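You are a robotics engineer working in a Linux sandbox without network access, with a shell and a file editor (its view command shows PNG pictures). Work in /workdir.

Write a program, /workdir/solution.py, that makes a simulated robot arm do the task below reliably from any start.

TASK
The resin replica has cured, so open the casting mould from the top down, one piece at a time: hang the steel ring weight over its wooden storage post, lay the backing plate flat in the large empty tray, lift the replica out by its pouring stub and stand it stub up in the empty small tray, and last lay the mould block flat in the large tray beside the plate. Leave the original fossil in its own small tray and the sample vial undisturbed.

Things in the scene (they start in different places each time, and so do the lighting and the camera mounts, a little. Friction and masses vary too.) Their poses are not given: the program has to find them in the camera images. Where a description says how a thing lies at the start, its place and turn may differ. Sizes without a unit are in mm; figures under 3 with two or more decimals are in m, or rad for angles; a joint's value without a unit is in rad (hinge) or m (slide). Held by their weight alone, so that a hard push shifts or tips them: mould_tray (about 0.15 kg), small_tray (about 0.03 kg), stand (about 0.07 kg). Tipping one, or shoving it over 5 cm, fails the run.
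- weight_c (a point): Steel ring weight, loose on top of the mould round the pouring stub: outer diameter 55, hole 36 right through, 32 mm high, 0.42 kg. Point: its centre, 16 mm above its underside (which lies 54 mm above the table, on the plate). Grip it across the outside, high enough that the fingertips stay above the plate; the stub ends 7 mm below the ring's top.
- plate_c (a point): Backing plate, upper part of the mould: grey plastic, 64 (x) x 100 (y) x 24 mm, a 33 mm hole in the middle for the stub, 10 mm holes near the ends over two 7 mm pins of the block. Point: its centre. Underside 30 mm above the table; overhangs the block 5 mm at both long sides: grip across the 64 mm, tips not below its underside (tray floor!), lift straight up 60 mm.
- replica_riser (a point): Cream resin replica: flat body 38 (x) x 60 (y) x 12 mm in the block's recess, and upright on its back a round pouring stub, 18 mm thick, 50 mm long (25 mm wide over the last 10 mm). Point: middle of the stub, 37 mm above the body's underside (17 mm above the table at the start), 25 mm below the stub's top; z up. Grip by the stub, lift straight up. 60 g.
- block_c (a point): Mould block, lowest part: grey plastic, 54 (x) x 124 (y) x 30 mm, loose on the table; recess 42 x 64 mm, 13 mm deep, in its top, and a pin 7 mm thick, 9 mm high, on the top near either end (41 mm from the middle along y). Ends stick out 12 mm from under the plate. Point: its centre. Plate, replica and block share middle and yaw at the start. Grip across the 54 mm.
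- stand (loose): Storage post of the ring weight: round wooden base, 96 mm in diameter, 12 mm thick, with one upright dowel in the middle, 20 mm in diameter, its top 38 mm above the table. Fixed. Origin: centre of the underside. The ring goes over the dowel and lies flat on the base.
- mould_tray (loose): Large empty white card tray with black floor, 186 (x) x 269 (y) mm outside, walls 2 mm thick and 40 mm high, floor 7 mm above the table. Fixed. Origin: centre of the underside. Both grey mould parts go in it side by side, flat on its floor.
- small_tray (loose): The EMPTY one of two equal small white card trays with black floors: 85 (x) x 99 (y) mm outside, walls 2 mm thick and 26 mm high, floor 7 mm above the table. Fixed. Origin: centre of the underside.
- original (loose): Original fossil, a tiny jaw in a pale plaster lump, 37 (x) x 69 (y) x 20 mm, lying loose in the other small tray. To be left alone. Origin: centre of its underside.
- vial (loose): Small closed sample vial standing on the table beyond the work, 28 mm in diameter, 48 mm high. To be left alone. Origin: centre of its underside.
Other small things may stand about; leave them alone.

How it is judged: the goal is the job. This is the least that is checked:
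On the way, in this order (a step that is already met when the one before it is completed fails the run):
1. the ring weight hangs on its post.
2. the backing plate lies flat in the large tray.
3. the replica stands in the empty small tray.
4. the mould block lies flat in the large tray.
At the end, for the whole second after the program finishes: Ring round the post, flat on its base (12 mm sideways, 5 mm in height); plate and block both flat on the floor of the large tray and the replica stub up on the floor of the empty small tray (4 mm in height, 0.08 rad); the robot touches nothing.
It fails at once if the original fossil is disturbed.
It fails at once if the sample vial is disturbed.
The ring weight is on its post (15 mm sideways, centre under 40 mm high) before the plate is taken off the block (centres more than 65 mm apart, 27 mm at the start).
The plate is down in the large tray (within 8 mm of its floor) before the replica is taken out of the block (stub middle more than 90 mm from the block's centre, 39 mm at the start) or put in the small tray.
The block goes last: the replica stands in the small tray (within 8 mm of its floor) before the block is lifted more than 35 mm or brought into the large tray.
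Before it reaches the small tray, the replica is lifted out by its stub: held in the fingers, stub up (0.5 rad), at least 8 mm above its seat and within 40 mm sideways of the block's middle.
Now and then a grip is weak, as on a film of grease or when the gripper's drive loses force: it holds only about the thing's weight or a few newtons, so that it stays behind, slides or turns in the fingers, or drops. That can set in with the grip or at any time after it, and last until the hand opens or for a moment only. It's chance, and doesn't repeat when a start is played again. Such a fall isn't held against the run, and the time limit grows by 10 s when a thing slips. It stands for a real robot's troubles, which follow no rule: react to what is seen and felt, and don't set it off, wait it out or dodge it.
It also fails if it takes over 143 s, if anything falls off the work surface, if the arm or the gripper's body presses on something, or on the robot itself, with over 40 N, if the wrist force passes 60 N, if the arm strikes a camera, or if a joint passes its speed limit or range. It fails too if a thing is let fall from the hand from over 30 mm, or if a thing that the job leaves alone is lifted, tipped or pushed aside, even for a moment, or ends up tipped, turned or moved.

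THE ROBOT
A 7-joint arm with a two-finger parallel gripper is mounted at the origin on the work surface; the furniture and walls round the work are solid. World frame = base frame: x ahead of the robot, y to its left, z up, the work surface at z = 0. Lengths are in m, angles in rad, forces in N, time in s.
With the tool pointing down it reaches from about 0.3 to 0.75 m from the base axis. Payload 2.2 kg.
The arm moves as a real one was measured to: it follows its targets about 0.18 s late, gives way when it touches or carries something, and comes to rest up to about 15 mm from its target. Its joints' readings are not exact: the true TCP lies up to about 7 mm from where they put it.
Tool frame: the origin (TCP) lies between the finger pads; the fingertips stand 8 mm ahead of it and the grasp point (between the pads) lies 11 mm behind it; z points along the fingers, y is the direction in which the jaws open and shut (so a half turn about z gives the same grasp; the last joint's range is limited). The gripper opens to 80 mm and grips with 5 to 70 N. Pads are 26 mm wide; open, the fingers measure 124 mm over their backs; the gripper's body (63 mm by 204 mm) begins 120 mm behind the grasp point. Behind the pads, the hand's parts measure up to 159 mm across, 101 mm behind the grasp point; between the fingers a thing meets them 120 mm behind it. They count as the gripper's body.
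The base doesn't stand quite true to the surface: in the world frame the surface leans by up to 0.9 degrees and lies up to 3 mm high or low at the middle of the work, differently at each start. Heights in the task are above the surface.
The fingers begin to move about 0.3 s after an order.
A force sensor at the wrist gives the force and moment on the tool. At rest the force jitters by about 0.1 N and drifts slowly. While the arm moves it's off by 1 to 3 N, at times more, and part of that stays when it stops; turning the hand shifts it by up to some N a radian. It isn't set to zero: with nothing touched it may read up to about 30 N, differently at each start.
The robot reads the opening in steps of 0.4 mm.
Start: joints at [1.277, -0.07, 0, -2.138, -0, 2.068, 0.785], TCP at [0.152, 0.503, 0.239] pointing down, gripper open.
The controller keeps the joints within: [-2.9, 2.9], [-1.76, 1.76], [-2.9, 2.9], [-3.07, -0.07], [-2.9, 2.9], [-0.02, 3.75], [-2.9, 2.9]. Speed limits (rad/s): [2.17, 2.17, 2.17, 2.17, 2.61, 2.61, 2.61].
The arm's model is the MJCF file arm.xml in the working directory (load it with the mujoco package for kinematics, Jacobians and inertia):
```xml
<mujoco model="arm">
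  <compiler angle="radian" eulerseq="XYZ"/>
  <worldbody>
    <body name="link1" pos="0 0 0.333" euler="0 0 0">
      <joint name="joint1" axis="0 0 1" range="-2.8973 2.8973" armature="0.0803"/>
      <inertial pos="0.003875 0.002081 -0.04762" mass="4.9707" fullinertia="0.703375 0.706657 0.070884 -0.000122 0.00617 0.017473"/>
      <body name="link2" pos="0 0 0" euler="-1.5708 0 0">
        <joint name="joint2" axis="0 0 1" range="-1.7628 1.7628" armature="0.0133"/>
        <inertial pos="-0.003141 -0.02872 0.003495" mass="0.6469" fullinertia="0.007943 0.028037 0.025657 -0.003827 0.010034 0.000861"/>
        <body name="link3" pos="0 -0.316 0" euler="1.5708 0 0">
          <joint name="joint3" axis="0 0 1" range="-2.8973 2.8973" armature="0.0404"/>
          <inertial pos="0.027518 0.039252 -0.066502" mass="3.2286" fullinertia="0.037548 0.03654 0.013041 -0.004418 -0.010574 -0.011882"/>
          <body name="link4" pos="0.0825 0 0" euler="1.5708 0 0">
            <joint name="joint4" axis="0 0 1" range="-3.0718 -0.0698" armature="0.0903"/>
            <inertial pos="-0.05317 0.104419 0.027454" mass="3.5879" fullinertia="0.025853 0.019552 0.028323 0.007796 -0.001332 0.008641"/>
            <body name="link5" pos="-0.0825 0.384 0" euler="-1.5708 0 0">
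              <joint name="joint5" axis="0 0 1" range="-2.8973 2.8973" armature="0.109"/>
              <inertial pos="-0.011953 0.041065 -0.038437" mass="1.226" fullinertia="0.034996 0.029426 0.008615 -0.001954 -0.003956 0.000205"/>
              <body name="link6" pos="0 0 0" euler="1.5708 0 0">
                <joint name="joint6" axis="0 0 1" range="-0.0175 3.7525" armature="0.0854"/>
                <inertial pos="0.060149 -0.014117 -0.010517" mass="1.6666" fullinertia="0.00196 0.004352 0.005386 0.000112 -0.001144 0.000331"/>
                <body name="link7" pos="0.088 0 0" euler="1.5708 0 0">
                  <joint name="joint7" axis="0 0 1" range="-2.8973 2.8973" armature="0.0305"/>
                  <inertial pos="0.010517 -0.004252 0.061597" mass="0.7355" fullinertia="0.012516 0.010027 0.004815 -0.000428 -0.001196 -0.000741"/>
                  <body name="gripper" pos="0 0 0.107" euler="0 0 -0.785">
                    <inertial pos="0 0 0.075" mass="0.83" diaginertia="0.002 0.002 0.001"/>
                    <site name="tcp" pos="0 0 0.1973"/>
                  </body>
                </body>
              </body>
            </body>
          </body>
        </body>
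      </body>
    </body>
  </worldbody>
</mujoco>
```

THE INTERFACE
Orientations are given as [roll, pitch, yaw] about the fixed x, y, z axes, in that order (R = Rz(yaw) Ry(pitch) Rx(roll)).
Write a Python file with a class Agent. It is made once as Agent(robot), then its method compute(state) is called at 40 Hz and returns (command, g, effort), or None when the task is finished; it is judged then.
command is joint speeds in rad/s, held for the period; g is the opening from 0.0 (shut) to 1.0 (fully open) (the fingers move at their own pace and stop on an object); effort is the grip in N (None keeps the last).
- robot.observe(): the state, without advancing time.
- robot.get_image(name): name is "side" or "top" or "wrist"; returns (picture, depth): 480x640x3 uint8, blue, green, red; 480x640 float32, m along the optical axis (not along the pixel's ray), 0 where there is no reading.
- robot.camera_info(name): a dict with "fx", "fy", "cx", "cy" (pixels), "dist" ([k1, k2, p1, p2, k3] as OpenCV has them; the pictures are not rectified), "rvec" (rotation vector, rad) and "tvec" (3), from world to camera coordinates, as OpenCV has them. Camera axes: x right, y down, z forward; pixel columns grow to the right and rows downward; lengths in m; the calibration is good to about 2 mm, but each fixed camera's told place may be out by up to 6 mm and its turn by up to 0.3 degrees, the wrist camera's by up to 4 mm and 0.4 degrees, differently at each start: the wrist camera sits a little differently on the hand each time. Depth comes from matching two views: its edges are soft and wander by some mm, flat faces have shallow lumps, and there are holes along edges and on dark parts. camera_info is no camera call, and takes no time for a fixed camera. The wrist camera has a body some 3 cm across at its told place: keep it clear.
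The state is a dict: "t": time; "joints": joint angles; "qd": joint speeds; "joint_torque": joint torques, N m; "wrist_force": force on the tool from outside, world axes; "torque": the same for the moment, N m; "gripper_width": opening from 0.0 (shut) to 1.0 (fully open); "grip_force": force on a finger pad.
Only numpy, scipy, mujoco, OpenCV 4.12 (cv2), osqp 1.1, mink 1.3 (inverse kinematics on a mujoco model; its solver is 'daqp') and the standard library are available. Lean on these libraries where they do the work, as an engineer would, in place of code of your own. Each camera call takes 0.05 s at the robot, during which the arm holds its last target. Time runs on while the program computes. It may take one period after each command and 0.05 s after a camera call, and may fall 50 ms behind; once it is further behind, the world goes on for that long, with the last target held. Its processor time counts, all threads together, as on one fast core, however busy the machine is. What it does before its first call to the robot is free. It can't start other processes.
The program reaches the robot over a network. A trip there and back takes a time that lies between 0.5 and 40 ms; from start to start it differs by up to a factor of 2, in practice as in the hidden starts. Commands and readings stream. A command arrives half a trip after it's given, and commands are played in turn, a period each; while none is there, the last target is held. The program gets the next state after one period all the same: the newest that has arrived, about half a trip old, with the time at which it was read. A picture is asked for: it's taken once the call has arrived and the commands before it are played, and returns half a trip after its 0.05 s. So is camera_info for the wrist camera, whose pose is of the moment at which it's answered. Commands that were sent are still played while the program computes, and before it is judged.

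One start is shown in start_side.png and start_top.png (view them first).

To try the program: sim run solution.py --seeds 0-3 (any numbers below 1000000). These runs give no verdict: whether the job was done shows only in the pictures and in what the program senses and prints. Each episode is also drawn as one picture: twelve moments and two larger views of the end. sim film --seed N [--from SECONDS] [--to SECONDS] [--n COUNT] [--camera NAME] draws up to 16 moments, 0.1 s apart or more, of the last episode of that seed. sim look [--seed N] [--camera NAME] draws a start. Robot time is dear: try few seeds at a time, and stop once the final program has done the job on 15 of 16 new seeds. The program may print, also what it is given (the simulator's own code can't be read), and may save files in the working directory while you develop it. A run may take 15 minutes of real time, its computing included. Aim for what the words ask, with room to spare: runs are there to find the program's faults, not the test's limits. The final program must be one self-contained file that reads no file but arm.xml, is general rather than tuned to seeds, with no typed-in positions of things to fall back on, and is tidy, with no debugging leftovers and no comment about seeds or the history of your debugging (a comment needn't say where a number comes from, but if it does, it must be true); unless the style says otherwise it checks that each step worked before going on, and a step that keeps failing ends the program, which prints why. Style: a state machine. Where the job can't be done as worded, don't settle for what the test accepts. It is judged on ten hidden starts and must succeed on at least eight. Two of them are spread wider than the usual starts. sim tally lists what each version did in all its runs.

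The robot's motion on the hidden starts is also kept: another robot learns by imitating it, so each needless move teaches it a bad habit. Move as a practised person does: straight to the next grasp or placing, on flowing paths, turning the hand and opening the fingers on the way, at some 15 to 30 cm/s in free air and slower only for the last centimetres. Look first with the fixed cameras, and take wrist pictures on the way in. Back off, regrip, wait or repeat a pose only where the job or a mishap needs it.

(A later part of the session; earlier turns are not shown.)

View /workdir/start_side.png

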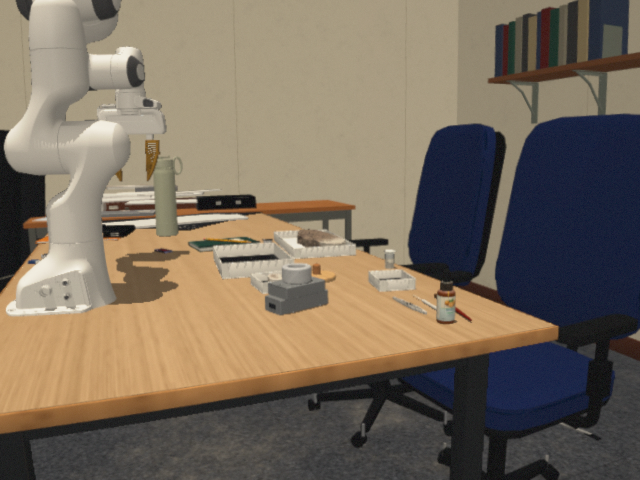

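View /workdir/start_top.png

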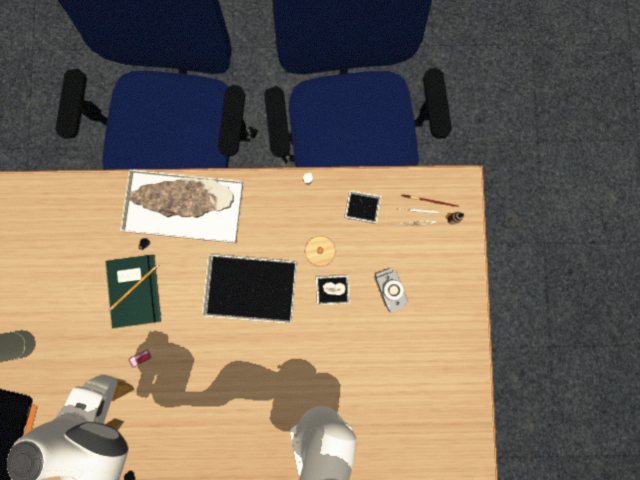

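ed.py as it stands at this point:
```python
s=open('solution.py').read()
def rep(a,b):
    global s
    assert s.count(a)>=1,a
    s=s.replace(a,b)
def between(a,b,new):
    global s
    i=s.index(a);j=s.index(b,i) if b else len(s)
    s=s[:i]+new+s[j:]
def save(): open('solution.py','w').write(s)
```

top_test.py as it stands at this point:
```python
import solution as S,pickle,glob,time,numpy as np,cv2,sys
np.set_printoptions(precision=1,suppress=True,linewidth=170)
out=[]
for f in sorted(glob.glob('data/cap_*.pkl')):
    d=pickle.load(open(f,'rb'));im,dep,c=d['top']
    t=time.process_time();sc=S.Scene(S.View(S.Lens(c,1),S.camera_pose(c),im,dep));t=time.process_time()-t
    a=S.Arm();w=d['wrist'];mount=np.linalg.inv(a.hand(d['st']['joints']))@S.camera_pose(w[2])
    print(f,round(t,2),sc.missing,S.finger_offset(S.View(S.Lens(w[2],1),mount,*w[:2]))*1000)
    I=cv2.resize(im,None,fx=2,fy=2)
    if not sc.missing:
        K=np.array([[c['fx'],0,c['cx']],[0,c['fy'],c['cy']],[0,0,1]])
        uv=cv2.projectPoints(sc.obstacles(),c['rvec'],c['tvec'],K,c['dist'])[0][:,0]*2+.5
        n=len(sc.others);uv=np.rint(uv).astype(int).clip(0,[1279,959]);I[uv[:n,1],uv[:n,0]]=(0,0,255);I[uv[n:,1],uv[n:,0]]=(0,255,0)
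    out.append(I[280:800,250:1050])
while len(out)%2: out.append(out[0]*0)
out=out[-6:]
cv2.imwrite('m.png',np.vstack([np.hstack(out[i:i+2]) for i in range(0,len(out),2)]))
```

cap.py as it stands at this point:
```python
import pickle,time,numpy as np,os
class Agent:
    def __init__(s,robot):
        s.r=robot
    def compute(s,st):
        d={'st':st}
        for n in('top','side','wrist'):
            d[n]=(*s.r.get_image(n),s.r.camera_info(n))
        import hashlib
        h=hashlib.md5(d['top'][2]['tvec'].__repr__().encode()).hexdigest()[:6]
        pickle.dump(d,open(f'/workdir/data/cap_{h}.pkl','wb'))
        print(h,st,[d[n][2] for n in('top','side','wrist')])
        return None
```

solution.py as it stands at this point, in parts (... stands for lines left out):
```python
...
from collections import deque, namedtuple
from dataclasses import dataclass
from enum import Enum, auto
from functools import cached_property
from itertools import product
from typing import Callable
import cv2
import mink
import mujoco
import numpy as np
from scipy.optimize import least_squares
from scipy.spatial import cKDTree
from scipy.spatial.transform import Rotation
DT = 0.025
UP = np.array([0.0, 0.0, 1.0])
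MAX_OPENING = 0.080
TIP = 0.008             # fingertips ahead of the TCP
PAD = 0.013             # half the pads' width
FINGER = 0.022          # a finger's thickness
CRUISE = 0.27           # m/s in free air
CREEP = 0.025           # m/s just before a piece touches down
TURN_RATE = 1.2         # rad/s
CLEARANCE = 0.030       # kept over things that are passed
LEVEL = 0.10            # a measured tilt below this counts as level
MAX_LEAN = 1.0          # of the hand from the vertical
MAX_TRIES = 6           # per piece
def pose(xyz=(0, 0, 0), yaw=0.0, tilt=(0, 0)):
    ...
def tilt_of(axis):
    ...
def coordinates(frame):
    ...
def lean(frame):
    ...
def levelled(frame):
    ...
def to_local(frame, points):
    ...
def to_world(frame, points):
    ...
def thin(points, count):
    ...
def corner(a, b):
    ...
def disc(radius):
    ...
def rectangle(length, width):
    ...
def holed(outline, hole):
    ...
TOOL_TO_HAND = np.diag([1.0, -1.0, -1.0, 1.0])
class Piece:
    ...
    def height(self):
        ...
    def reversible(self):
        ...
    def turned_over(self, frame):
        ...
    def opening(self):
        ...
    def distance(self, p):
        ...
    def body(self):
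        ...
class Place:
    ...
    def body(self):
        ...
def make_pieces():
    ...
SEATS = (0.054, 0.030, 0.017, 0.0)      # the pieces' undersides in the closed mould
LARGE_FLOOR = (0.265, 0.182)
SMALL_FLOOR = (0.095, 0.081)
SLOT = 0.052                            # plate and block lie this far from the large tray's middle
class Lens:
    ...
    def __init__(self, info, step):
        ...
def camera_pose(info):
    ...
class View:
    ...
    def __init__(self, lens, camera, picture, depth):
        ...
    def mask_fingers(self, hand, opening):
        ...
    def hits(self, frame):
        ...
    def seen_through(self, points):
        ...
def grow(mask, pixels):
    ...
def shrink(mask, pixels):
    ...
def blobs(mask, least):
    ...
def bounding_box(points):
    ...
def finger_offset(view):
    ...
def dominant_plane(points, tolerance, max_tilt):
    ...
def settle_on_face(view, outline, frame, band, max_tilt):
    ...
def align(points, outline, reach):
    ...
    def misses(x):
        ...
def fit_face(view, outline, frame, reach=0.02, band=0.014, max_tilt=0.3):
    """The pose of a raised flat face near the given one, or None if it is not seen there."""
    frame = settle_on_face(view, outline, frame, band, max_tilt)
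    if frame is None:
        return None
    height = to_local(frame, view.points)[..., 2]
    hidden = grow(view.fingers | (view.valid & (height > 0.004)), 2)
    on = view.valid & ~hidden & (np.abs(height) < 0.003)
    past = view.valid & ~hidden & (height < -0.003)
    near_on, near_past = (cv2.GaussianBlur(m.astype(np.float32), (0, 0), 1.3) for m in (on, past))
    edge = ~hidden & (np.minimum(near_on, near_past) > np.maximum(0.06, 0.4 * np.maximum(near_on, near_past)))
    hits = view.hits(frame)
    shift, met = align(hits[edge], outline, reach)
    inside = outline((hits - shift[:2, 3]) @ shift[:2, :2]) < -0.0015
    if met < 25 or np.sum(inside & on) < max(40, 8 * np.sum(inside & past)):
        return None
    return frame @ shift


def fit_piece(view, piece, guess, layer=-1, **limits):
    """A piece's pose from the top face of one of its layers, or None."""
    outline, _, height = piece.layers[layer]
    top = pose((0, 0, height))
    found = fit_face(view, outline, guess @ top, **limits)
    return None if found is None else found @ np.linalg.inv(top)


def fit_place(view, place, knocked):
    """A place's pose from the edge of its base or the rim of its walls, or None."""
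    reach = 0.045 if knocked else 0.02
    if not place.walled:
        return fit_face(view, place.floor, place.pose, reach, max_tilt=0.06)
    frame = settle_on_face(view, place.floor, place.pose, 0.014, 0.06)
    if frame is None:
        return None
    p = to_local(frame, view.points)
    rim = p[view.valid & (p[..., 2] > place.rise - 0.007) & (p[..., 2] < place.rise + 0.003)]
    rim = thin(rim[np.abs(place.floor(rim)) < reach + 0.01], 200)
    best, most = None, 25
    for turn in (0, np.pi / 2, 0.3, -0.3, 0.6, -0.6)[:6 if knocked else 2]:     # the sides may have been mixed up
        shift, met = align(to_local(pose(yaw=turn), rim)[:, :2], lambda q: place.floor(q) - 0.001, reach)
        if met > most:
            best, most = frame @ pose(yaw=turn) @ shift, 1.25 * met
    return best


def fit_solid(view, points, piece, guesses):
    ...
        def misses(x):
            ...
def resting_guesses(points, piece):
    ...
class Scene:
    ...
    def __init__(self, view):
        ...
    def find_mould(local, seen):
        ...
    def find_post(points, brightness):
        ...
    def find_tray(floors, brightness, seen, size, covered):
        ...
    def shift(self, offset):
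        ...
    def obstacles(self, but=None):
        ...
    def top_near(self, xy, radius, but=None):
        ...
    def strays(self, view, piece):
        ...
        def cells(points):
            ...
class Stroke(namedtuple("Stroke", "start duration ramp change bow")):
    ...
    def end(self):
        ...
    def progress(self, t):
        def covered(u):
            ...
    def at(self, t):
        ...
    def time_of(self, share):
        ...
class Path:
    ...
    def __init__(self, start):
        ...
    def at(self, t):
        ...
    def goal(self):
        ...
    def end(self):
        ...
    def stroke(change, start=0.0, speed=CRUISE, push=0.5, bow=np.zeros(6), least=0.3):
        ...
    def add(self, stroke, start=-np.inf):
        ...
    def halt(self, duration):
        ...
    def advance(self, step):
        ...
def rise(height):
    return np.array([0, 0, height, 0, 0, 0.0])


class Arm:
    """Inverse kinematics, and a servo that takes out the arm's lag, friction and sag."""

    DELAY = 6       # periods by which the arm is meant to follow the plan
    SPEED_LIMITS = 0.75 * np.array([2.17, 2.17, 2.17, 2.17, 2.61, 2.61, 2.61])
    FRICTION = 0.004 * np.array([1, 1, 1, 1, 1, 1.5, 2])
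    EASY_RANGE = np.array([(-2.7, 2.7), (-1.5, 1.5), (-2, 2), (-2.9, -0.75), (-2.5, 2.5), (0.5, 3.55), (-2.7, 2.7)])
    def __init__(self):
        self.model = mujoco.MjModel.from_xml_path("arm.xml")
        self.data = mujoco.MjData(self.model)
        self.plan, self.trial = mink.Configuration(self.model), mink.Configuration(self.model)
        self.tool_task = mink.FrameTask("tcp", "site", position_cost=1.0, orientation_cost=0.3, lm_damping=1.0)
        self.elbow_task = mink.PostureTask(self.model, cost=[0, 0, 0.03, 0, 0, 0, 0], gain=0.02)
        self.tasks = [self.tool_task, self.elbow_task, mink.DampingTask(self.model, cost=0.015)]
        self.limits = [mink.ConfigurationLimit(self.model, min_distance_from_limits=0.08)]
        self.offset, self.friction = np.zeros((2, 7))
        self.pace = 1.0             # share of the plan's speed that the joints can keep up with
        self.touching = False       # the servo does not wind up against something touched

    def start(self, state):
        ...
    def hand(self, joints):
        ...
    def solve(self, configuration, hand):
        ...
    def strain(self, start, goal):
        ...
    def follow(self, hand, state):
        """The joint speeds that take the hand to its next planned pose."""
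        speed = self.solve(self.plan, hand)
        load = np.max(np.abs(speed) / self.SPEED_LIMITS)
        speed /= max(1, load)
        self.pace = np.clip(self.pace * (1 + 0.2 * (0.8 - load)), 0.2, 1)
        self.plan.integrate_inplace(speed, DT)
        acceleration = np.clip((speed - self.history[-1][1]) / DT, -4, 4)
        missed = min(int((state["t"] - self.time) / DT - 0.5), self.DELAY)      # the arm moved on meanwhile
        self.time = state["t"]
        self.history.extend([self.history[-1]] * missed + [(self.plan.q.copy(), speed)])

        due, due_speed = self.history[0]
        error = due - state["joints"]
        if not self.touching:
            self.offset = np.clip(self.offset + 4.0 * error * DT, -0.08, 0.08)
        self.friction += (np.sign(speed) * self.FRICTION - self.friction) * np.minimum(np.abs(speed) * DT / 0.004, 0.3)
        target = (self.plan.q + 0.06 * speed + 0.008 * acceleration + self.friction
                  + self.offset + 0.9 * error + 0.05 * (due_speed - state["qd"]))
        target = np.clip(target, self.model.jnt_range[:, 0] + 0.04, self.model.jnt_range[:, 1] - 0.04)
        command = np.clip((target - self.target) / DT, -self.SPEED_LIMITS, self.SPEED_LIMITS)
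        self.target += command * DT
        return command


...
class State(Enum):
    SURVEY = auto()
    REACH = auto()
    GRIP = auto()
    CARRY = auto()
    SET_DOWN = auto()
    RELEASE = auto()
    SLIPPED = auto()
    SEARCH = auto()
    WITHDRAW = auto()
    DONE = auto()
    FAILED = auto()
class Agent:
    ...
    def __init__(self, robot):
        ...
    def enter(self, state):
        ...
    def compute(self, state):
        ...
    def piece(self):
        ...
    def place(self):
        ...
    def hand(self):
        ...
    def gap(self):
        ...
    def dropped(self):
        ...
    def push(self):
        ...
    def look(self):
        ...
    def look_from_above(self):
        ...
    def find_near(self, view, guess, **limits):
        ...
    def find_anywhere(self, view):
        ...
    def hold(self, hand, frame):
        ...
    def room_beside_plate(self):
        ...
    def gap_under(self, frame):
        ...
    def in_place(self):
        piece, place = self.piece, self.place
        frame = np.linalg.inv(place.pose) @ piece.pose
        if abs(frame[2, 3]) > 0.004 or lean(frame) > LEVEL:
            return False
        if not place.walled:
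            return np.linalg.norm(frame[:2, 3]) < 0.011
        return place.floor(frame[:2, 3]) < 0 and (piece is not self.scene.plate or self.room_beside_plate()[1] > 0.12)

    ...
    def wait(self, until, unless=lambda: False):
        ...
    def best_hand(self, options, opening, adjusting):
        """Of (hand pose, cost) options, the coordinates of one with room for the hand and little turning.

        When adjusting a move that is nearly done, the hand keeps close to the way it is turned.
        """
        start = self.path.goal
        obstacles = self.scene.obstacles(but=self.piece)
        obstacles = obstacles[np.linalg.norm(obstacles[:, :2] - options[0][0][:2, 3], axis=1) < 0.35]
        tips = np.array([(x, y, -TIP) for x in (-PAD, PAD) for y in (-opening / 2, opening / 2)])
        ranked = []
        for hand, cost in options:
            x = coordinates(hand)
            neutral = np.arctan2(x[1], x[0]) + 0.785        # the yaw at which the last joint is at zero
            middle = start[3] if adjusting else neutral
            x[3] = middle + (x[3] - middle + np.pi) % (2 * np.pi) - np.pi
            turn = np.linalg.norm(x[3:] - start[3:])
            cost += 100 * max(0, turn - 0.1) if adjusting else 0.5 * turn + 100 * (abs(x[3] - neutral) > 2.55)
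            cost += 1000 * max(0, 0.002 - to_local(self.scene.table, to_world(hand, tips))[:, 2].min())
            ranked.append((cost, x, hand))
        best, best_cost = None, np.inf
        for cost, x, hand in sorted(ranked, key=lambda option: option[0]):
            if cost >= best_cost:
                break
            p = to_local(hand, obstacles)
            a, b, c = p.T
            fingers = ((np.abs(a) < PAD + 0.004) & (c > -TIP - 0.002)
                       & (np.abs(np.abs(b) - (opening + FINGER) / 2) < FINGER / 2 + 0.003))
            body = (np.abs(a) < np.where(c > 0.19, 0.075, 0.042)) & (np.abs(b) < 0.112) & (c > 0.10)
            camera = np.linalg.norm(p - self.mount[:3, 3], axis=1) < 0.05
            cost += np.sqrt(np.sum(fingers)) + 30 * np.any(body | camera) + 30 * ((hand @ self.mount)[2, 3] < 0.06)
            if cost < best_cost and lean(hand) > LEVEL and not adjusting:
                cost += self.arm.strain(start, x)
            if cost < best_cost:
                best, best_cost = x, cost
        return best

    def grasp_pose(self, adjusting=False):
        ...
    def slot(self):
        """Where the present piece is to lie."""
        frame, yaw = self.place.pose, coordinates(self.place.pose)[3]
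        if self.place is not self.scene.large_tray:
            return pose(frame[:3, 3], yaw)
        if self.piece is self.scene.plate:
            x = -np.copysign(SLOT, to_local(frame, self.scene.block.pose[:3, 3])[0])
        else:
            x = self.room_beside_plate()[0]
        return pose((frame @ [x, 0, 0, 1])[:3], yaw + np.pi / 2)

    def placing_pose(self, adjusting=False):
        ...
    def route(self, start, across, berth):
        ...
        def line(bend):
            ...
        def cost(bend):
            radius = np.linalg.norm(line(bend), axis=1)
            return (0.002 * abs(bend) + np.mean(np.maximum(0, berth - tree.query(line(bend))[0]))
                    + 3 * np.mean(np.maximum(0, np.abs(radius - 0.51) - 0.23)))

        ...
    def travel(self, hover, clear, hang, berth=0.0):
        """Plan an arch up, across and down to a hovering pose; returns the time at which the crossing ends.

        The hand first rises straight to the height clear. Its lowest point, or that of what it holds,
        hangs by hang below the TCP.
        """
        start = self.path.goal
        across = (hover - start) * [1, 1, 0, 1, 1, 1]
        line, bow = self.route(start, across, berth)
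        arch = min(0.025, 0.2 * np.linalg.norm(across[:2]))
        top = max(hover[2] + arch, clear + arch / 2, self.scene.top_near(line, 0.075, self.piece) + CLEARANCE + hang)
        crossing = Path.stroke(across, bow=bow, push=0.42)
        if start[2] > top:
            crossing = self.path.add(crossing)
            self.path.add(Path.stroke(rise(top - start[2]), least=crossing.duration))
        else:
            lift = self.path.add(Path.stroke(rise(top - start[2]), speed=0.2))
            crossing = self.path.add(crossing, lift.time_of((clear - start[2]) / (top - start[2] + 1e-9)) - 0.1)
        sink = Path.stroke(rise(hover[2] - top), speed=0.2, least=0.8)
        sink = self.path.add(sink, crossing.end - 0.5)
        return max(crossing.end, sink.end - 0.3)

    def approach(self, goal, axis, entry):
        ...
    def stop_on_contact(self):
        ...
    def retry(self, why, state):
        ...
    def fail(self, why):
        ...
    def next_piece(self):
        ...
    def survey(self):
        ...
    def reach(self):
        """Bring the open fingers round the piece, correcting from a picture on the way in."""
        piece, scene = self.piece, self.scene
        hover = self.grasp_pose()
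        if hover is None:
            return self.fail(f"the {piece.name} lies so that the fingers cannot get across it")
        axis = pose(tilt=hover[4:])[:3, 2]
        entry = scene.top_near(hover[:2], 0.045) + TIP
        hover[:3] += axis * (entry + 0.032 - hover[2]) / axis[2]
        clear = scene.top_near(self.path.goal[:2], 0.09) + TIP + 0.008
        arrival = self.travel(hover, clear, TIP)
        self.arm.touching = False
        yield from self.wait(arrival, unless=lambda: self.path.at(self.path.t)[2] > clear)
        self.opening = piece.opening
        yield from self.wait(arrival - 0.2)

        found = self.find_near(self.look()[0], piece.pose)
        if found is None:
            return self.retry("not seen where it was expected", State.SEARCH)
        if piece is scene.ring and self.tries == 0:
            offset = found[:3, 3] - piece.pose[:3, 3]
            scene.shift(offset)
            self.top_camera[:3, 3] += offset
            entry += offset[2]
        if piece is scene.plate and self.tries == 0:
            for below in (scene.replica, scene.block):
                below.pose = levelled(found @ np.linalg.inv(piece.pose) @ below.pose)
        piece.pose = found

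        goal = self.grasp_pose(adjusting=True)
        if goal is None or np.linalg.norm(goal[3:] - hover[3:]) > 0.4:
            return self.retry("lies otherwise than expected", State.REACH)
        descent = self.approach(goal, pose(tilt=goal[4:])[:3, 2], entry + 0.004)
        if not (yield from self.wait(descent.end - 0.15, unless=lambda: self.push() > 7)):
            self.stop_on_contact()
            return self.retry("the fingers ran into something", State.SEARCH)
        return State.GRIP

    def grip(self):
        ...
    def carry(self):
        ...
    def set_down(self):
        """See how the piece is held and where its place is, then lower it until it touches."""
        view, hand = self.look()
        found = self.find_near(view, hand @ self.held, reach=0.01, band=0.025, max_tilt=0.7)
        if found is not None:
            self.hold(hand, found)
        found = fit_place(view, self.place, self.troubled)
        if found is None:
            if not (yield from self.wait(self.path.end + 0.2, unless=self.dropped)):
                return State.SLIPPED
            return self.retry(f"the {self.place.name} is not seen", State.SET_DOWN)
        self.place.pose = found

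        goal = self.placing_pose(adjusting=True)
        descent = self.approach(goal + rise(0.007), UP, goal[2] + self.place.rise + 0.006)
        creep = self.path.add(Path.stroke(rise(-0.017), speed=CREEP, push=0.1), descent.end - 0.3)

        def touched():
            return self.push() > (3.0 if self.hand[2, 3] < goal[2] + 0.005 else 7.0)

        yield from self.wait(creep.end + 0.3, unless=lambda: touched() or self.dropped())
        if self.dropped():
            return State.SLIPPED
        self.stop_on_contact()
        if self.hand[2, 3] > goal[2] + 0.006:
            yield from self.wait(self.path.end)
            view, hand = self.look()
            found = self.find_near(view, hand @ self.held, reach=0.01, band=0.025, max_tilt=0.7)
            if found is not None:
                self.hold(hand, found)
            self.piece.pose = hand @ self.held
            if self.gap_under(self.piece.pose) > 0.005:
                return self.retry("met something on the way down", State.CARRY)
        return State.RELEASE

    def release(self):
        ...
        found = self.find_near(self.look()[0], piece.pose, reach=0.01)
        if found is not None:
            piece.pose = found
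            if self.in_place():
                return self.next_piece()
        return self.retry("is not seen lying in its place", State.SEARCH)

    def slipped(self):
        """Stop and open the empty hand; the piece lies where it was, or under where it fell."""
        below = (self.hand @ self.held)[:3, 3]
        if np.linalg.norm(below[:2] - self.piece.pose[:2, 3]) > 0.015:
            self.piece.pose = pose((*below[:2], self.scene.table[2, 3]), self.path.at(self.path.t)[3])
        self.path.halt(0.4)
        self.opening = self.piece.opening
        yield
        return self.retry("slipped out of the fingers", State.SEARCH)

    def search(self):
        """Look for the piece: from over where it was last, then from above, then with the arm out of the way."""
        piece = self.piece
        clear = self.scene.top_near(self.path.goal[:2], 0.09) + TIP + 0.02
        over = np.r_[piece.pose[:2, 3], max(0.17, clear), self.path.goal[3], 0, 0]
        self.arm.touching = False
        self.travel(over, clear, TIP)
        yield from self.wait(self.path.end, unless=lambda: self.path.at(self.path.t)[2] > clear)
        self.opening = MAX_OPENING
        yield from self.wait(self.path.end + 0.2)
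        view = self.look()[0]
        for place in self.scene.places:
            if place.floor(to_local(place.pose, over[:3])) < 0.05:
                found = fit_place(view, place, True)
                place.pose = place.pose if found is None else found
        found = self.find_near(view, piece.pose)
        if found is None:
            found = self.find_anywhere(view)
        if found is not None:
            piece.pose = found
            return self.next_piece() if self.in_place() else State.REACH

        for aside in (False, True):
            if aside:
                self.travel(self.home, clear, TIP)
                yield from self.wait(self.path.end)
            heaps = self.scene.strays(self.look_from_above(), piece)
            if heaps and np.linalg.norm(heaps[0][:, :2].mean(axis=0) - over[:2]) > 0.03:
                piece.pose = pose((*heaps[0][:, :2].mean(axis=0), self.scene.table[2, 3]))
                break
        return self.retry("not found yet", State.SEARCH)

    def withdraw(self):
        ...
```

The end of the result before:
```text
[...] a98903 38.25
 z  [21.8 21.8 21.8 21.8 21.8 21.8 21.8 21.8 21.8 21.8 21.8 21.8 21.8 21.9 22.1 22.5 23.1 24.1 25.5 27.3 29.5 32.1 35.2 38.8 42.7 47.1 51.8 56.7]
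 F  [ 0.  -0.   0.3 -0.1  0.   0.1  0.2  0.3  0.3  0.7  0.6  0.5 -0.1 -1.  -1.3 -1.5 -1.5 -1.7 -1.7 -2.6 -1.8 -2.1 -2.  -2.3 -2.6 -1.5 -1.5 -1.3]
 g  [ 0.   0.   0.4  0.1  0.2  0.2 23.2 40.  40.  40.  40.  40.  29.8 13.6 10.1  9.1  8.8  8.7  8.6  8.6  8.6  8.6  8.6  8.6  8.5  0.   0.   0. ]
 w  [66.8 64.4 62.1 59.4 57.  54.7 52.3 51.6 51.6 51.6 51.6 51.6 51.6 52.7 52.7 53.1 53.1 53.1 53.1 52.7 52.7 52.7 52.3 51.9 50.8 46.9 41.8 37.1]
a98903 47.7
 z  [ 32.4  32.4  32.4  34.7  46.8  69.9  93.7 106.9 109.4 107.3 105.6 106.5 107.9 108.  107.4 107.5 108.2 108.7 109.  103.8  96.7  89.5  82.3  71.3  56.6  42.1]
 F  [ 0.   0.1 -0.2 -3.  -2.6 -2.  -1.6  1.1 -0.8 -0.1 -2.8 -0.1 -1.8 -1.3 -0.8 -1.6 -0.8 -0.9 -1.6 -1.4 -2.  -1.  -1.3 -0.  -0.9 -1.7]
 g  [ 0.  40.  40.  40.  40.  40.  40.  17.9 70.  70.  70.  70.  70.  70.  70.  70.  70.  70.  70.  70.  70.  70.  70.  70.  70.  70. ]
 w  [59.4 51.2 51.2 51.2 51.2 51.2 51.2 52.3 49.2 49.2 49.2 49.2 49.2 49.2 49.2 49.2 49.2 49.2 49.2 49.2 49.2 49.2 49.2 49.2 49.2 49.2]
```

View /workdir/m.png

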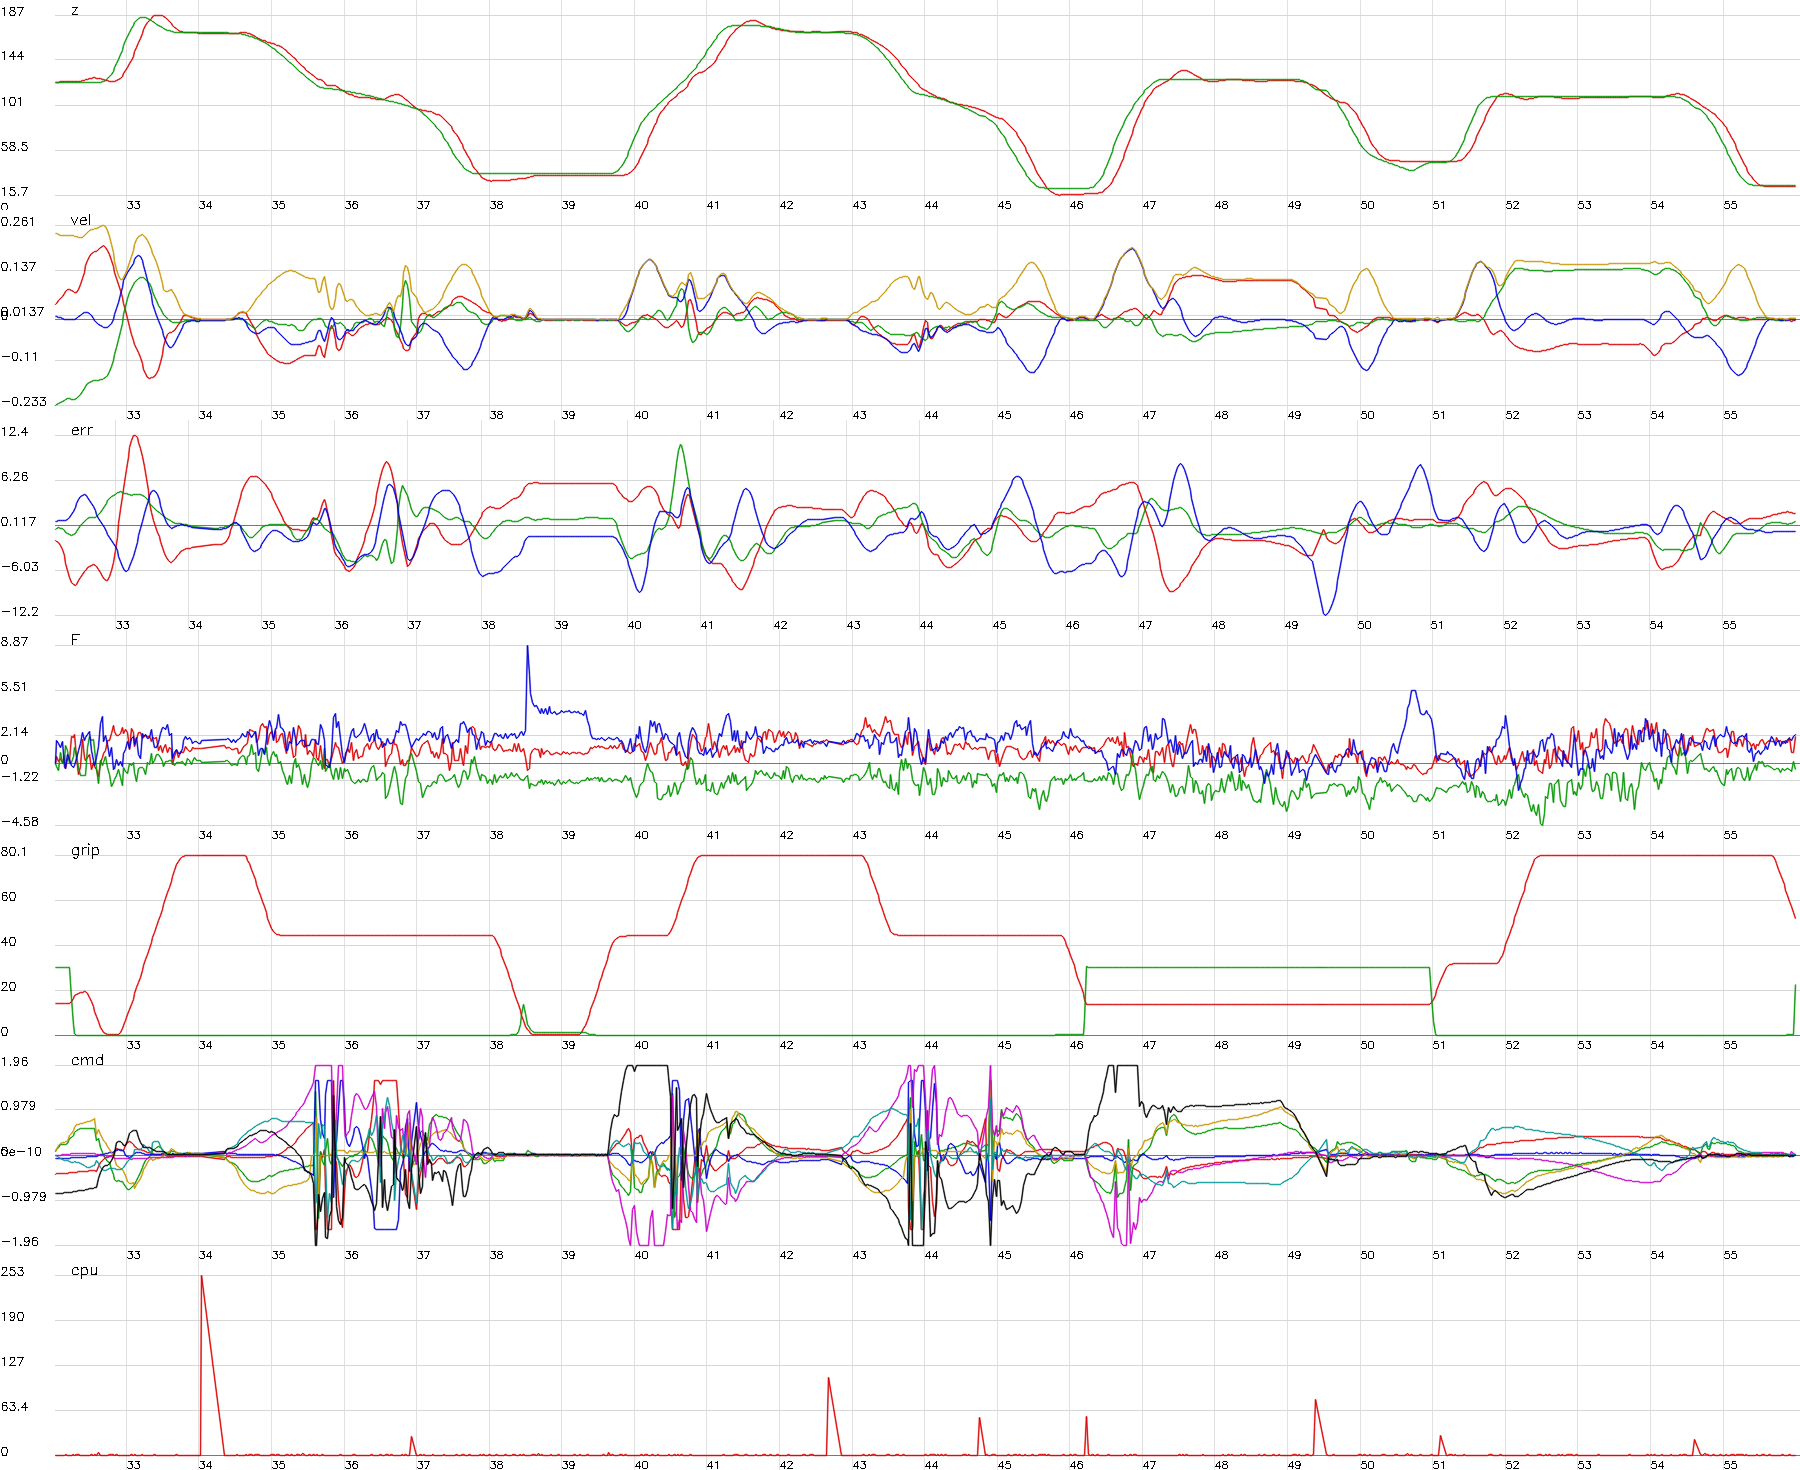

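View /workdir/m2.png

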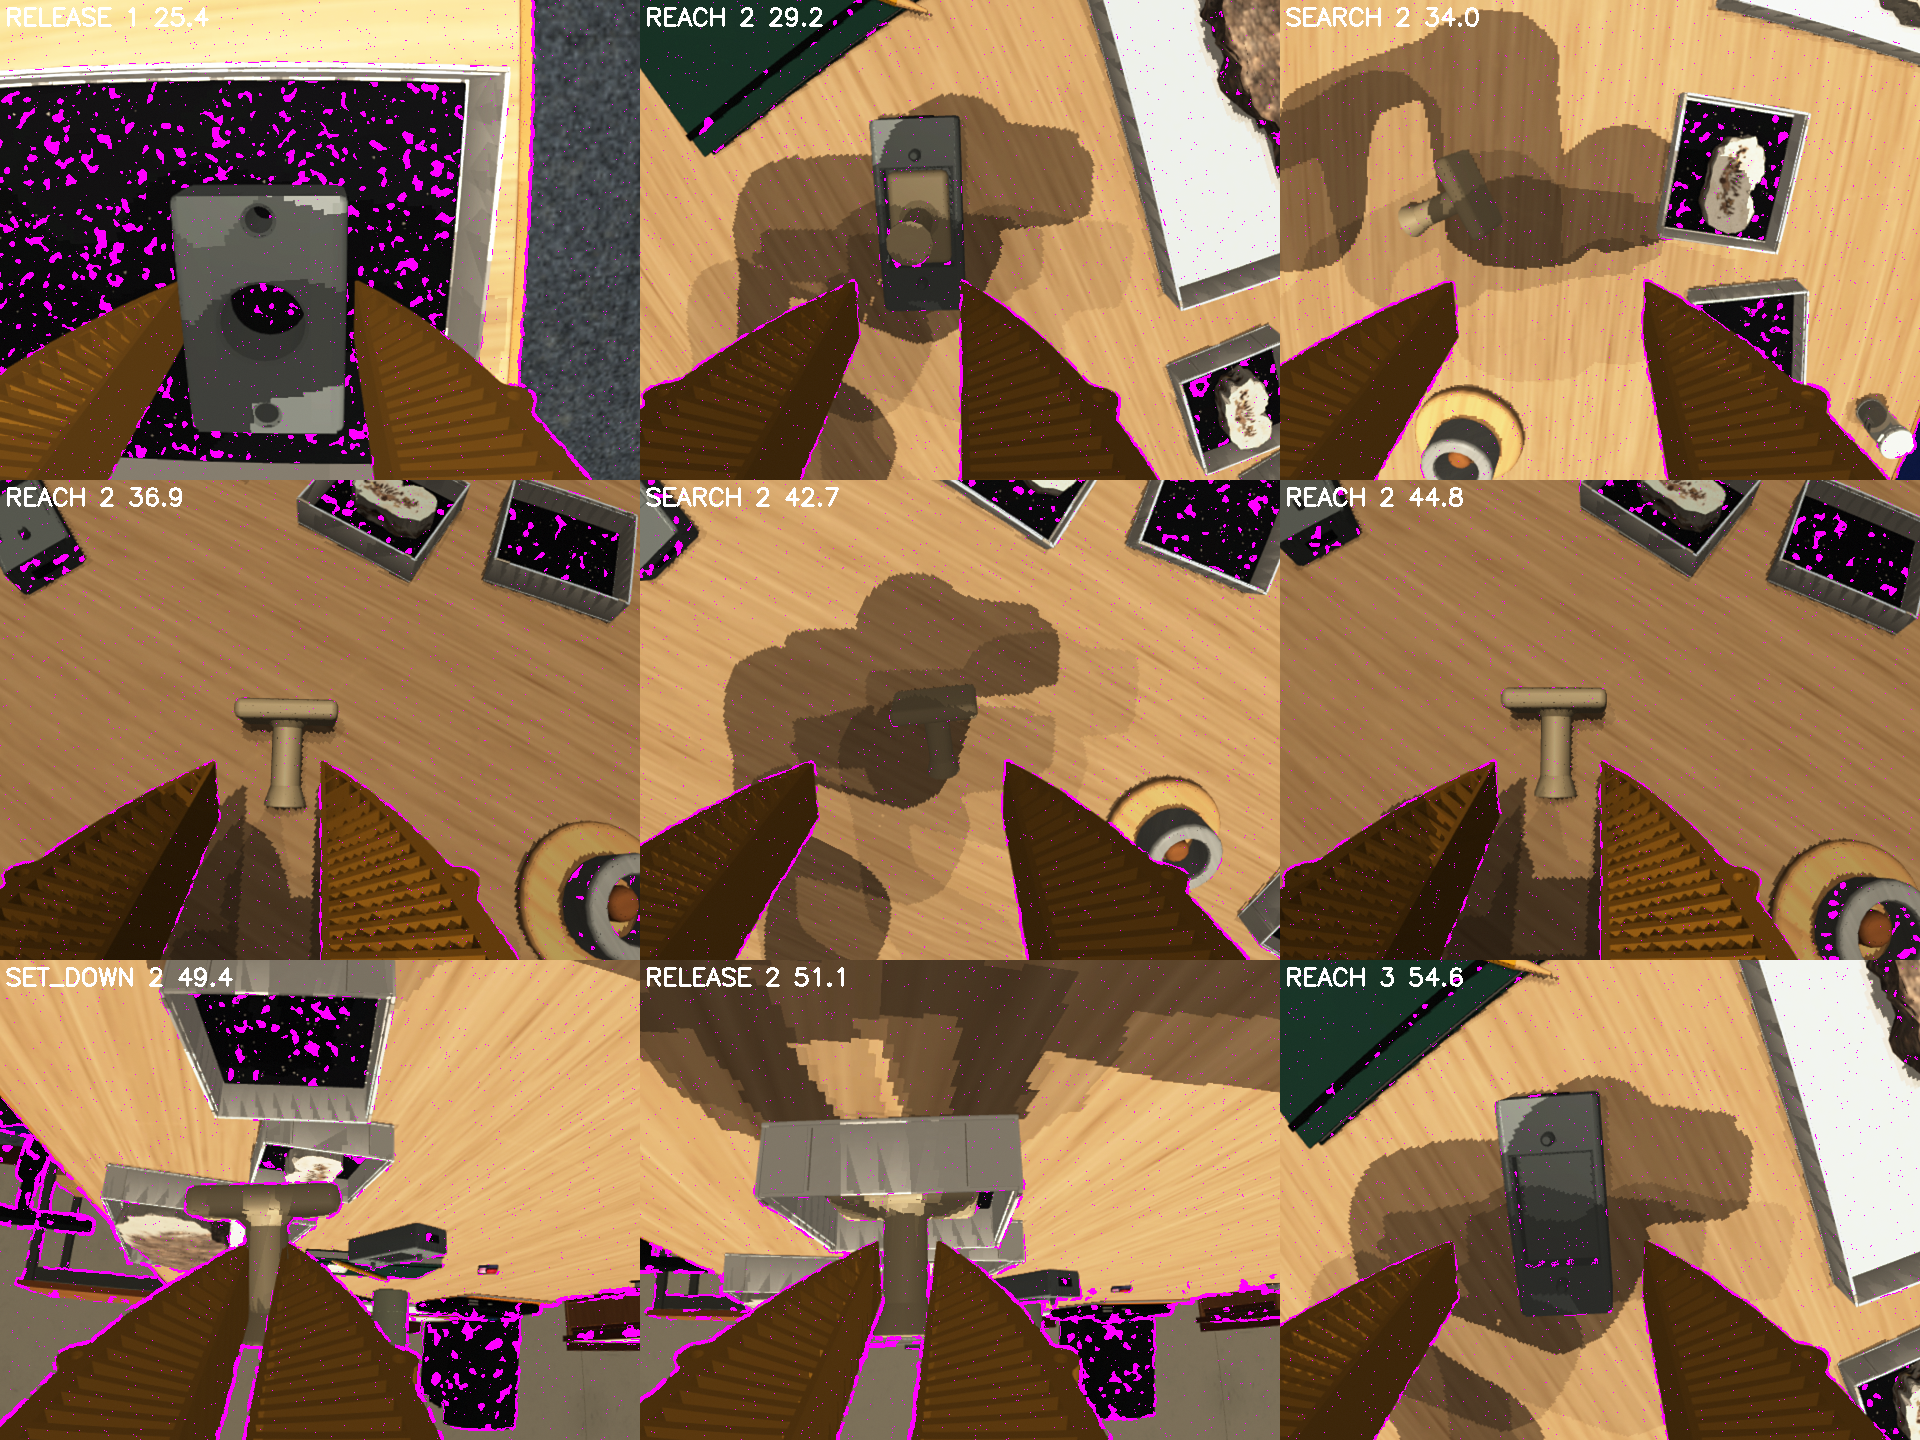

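```bash
cd /workdir; cat > e2.py <<'E'
from ed import *
rep("(0.5, 3.55)","(0.5, 2.95)")
rep("cost=0.015)","cost=0.025)")
rep("self.offset, self.friction = np.zeros((2, 7))","self.offset, self.friction, self.acceleration = np.zeros((3, 7))")
rep("acceleration = np.clip((speed - self.history[-1][1]) / DT, -4, 4)","self.acceleration += 0.4 * (np.clip((speed - self.history[-1][1]) / DT, -3, 3) - self.acceleration)")
rep("0.008 * acceleration","0.008 * self.acceleration")
rep("""    frame = settle_on_face(view, outline, frame, band, max_tilt)
""","""    eye = to_local(frame, view.camera[:3, 3])
    if eye[2] < 0.6 * np.linalg.norm(eye):      # it would be seen too much from the side
        return None
    frame = settle_on_face(view, outline, frame, band, max_tilt)
""")
rep("""    if not place.walled:
        return fit_face(view, place.floor, place.pose, reach, max_tilt=0.06)""","""    if not place.walled:
        return fit_face(view, place.floor, place.pose, reach, max_tilt=0.06)""")
# the side-on test belongs to pieces only
rep("""    eye = to_local(frame, view.camera[:3, 3])
    if eye[2] < 0.6 * np.linalg.norm(eye):      # it would be seen too much from the side
        return None
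""","")
rep("""    top = pose((0, 0, height))
""","""    top = pose((0, 0, height))
    eye = to_local(guess @ top, view.camera[:3, 3])
    if eye[2] < 0.65 * np.linalg.norm(eye):     # the face is seen too much from the side
        return None
""")
rep("0.002 * abs(bend)","0.01 * abs(bend)")
rep("top_near(line, 0.075, self.piece)","top_near(line, 0.095, self.piece)")
rep("""            fingers = ((np.abs(a) < PAD + 0.004) & (c > -TIP - 0.002)
                       & (np.abs(np.abs(b) - (opening + FINGER) / 2) < FINGER / 2 + 0.003))
""","""            fingers = ((np.abs(a) < PAD + 0.004) & (c > -TIP - 0.002) & (np.abs(b) > opening / 2 - 0.003)
                       & (np.abs(b) < opening / 2 + 0.003 + np.maximum(FINGER, 0.45 * (c + TIP))))
""")
rep("""        if self.place is not self.scene.large_tray:
            return pose(frame[:3, 3], yaw)""","""        if self.place is self.scene.post:
            return pose(frame[:3, 3], self.path.goal[3] + coordinates(self.held)[3])
        if self.place is self.scene.small_tray:
            return pose(frame[:3, 3], yaw)""")
rep("""        yield from self.wait(arrival - 0.2)

""","""        yield from self.wait(arrival - 0.2)
        yield from self.wait(arrival + 1.0, unless=lambda: self.gap > self.opening - 0.02)

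""")
rep("""        yield from self.wait(creep.end + 0.3, unless=lambda: touched() or self.dropped())
""","""        unfelt = yield from self.wait(creep.end + 0.3, unless=lambda: touched() or self.dropped())
""")
rep("        if self.hand[2, 3] > goal[2] + 0.006:","        if unfelt or self.hand[2, 3] > goal[2] + 0.006:")
rep('"met something on the way down"','"did not come down on the floor of its place"')
between("    def slipped(self)","    def search(self)",'''    def slipped(self):
        """Stop and open the empty hand; the piece lies where it was, or under where it fell."""
        below = (self.hand @ self.held)[:2, 3]
        stayed = np.linalg.norm(below - self.piece.pose[:2, 3]) < 0.015
        if not stayed:
            self.piece.pose = pose((*below, self.scene.table[2, 3]), self.path.at(self.path.t)[3])
        self.path.halt(0.4)
        self.opening = self.piece.opening
        yield
        return self.retry("slipped out of the fingers", State.REACH if stayed else State.SEARCH)

''')
save()
E
python e2.py; OMP_NUM_THREADS=1 python off.py 0 | cut -c1-120; sed -i "s/print(h,st.*/print(h)/; s/for n in('top','side','wrist'):/for n in('top','wrist'):/" cap.py; sim run cap.py --seeds 100-123 | grep -c ran; OMP_NUM_THREADS=1 python top_test.py
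```

```text
0 r 0.49 lean 36 46 resid  8 cpu 0.03 0.17 [ 0.06  1.08 -1.   -0.4   2.37 -1.72  2.36  1.92  0.15]
0 r 0.65 lean 33 49 resid  9 cpu 0.04 0.21 [ 0.22  1.78 -0.86 -0.47  2.18 -1.39  2.94  1.71  0.22]
0 r 0.47 lean 36 46 resid  8 cpu 0.03 0.16 [ 0.07  1.13 -1.   -0.38  2.43 -1.8   2.39  1.99  0.15]
0 r 0.55 lean 36 46 resid  8 cpu 0.05 0.18 [ 0.09  1.16 -1.   -0.46  2.16 -1.54  2.25  1.4   0.28]
0 r 0.56 lean 33 40 resid 17 cpu 0.03 0.22 [ 0.11  0.93 -1.   -0.47  2.12 -1.43  2.22  2.81  0.36]
0 r 0.67 lean 21 49 resid 20 cpu 0.05 0.16 [ 0.19  1.36 -1.   -0.49  2.12 -1.09  2.93  1.73  0.21]
2 r 0.52 lean 10 40 resid 52 cpu 0.10 0.04 [ 0.31  1.41 -0.96 -0.37  2.55 -1.07  2.92  1.2   0.14]
2 r 0.55 lean 33 40 resid 29 cpu 0.03 0.03 [ 0.25  1.61 -0.97 -0.46  2.24 -1.01  2.47  1.52  0.25]
2 r 0.44 lean 33 57 resid 11 cpu 0.04 0.05 [ 0.45  1.87 -0.53 -0.29  2.79 -1.17  2.88  1.71  0.28]
2 r 0.56 lean 33 57 resid 11 cpu 0.03 0.04 [ 0.1   1.47 -1.   -0.48  2.11 -1.34  2.31  1.65  0.28]
2 r 0.48 lean 33 57 resid 11 cpu 0.02 0.01 [ 0.08  1.24 -1.   -0.39  2.38 -1.48  2.29  2.23  0.15]
2 r 0.46 lean 33 57 resid 11 cpu 0.03 0.02 [ 0.2   0.98 -1.   -0.37  2.45 -0.76  2.33  2.07  0.27]
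0 r 0.48 lean 36 46 resid  8 cpu 0.03 0.17 [ 0.06  1.09 -1.   -0.4   2.38 -1.73  2.36  1.92  0.15]
0 r 0.65 lean 44 32 resid 14 cpu 0.03 0.24 [ 0.49  1.96 -0.47 -0.46  2.21 -1.34  3.04  1.81  0.29]
0 r 0.40 lean 36 46 resid  8 cpu 0.03 0.16 [ 0.06  1.4  -1.   -0.32  2.62 -2.11  2.32  1.82  0.15]
0 r 0.60 lean 21 57 resid 11 cpu 0.07 0.08 [ 0.08  1.13 -1.   -0.51  1.95 -1.55  2.19  1.53  0.3 ]
0 r 0.55 lean 36 46 resid  8 cpu 0.03 0.16 [ 0.22  1.11 -1.   -0.46  2.14 -1.24  2.38  2.82  0.45]
0 r 0.64 lean 36 46 resid  8 cpu 0.03 0.14 [ 0.13  0.71 -1.   -0.55  1.78 -1.2   2.14  1.34  0.29]
2 r 0.45 lean 33 57 resid 11 cpu 0.06 0.05 [ 1.41  1.64 -0.3  -0.29  2.8  -1.64  3.02  2.82  0.97]
2 r 0.55 lean 33 40 resid 29 cpu 0.03 0.03 [ 0.27  1.7  -0.82 -0.41  2.4  -1.01  2.68  1.46  0.25]
2 r 0.52 lean 10 57 resid 34 cpu 0.10 0.03 [ 0.22  1.43 -1.   -0.37  2.56 -1.21  2.94  1.62  0.17]
2 r 0.62 lean 10 57 resid 34 cpu 0.10 0.03 [ 0.16  1.19 -1.   -0.47  2.2  -1.38  2.78  1.49  0.25]
2 r 0.44 lean 33 57 resid 11 cpu 0.01 0.01 [ 0.08  1.29 -1.   -0.35  2.51 -1.48  2.3   2.23  0.15]
2 r 0.57 lean 33 57 resid 11 cpu 0.04 0.01 [ 0.19  0.88 -1.   -0.48  2.07 -0.77  2.21  2.06  0.36]
24
data/cap_0fd081.pkl 0.34 [] [ 2.5 -2.4 -0.7]
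data/cap_1.pkl 0.26 [] [ 2.1 -3.9 -1.1]
data/cap_13b170.pkl 0.24 [] [-0.8  2.4 -0.2]
data/cap_1ce40c.pkl 0.23 [] [ 0.6 -0.3  1.6]
data/cap_2.pkl 0.22 [] [ 3.5 -0.6  0.2]
data/cap_2b01b9.pkl 0.24 [] [ 0.2 -0.8 -1.4]
data/cap_2f9a34.pkl 0.24 [] [-0.2 -3.3  1.1]
data/cap_3.pkl 0.19 [] [ 0.4 -1.1 -1.4]
data/cap_315721.pkl 0.2 [] [-3.  -0.9 -0.2]
data/cap_36c1e2.pkl 0.23 [] [ 1.8 -0.5  0.3]
data/cap_4.pkl 0.24 [] [ 0.1 -1.2  3.2]
data/cap_42ade8.pkl 0.25 [] [-0.1 -2.6 -0. ]
data/cap_43f1a6.pkl 0.17 [] [-1.7  1.1 -0.9]
data/cap_5.pkl 0.23 [] [-2.3 -0.2  1.3]
data/cap_56cf3b.pkl 0.2 [] [-0.9 -1.5  5.2]
data/cap_5e28f9.pkl 0.24 [] [ 1.6 -1.2  1.7]
data/cap_5e8648.pkl 0.19 [] [-0.9 -1.7  3.3]
data/cap_6.pkl 0.18 [] [ 0.8  0.  -2.9]
data/cap_77b655.pkl 0.23 [] [ 3.1 -1.6  1.4]
data/cap_81ecf8.pkl 0.22 [] [ 2.7 -1.2 -1.8]
data/cap_83ccf8.pkl 0.22 [] [-0.2  2.2 -0.7]
data/cap_8ebfe9.pkl 0.22 [] [-1.  -1.1  3.8]
data/cap_9c8eb2.pkl 0.21 [] [ 1.3 -1.8 -1. ]
data/cap_b03108.pkl 0.21 [] [ 2.1  0.6 -0.2]
data/cap_b0ff30.pkl 0.17 [] [ 1.7 -0.6  2.4]
data/cap_ca88b8.pkl 0.19 [] [ 2.3 -0.9 -1.4]
data/cap_cec8e4.pkl 0.22 [] [-0.1  1.  -0.6]
data/cap_d408e5.pkl 0.2 [] [ 4.4 -0.2 -1.8]
data/cap_e3c4aa.pkl 0.17 [] [-2.9 -3.4  1.4]
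data/cap_e9b9d9.pkl 0.15 [] [ 2.8 -1.6 -0.3]
```

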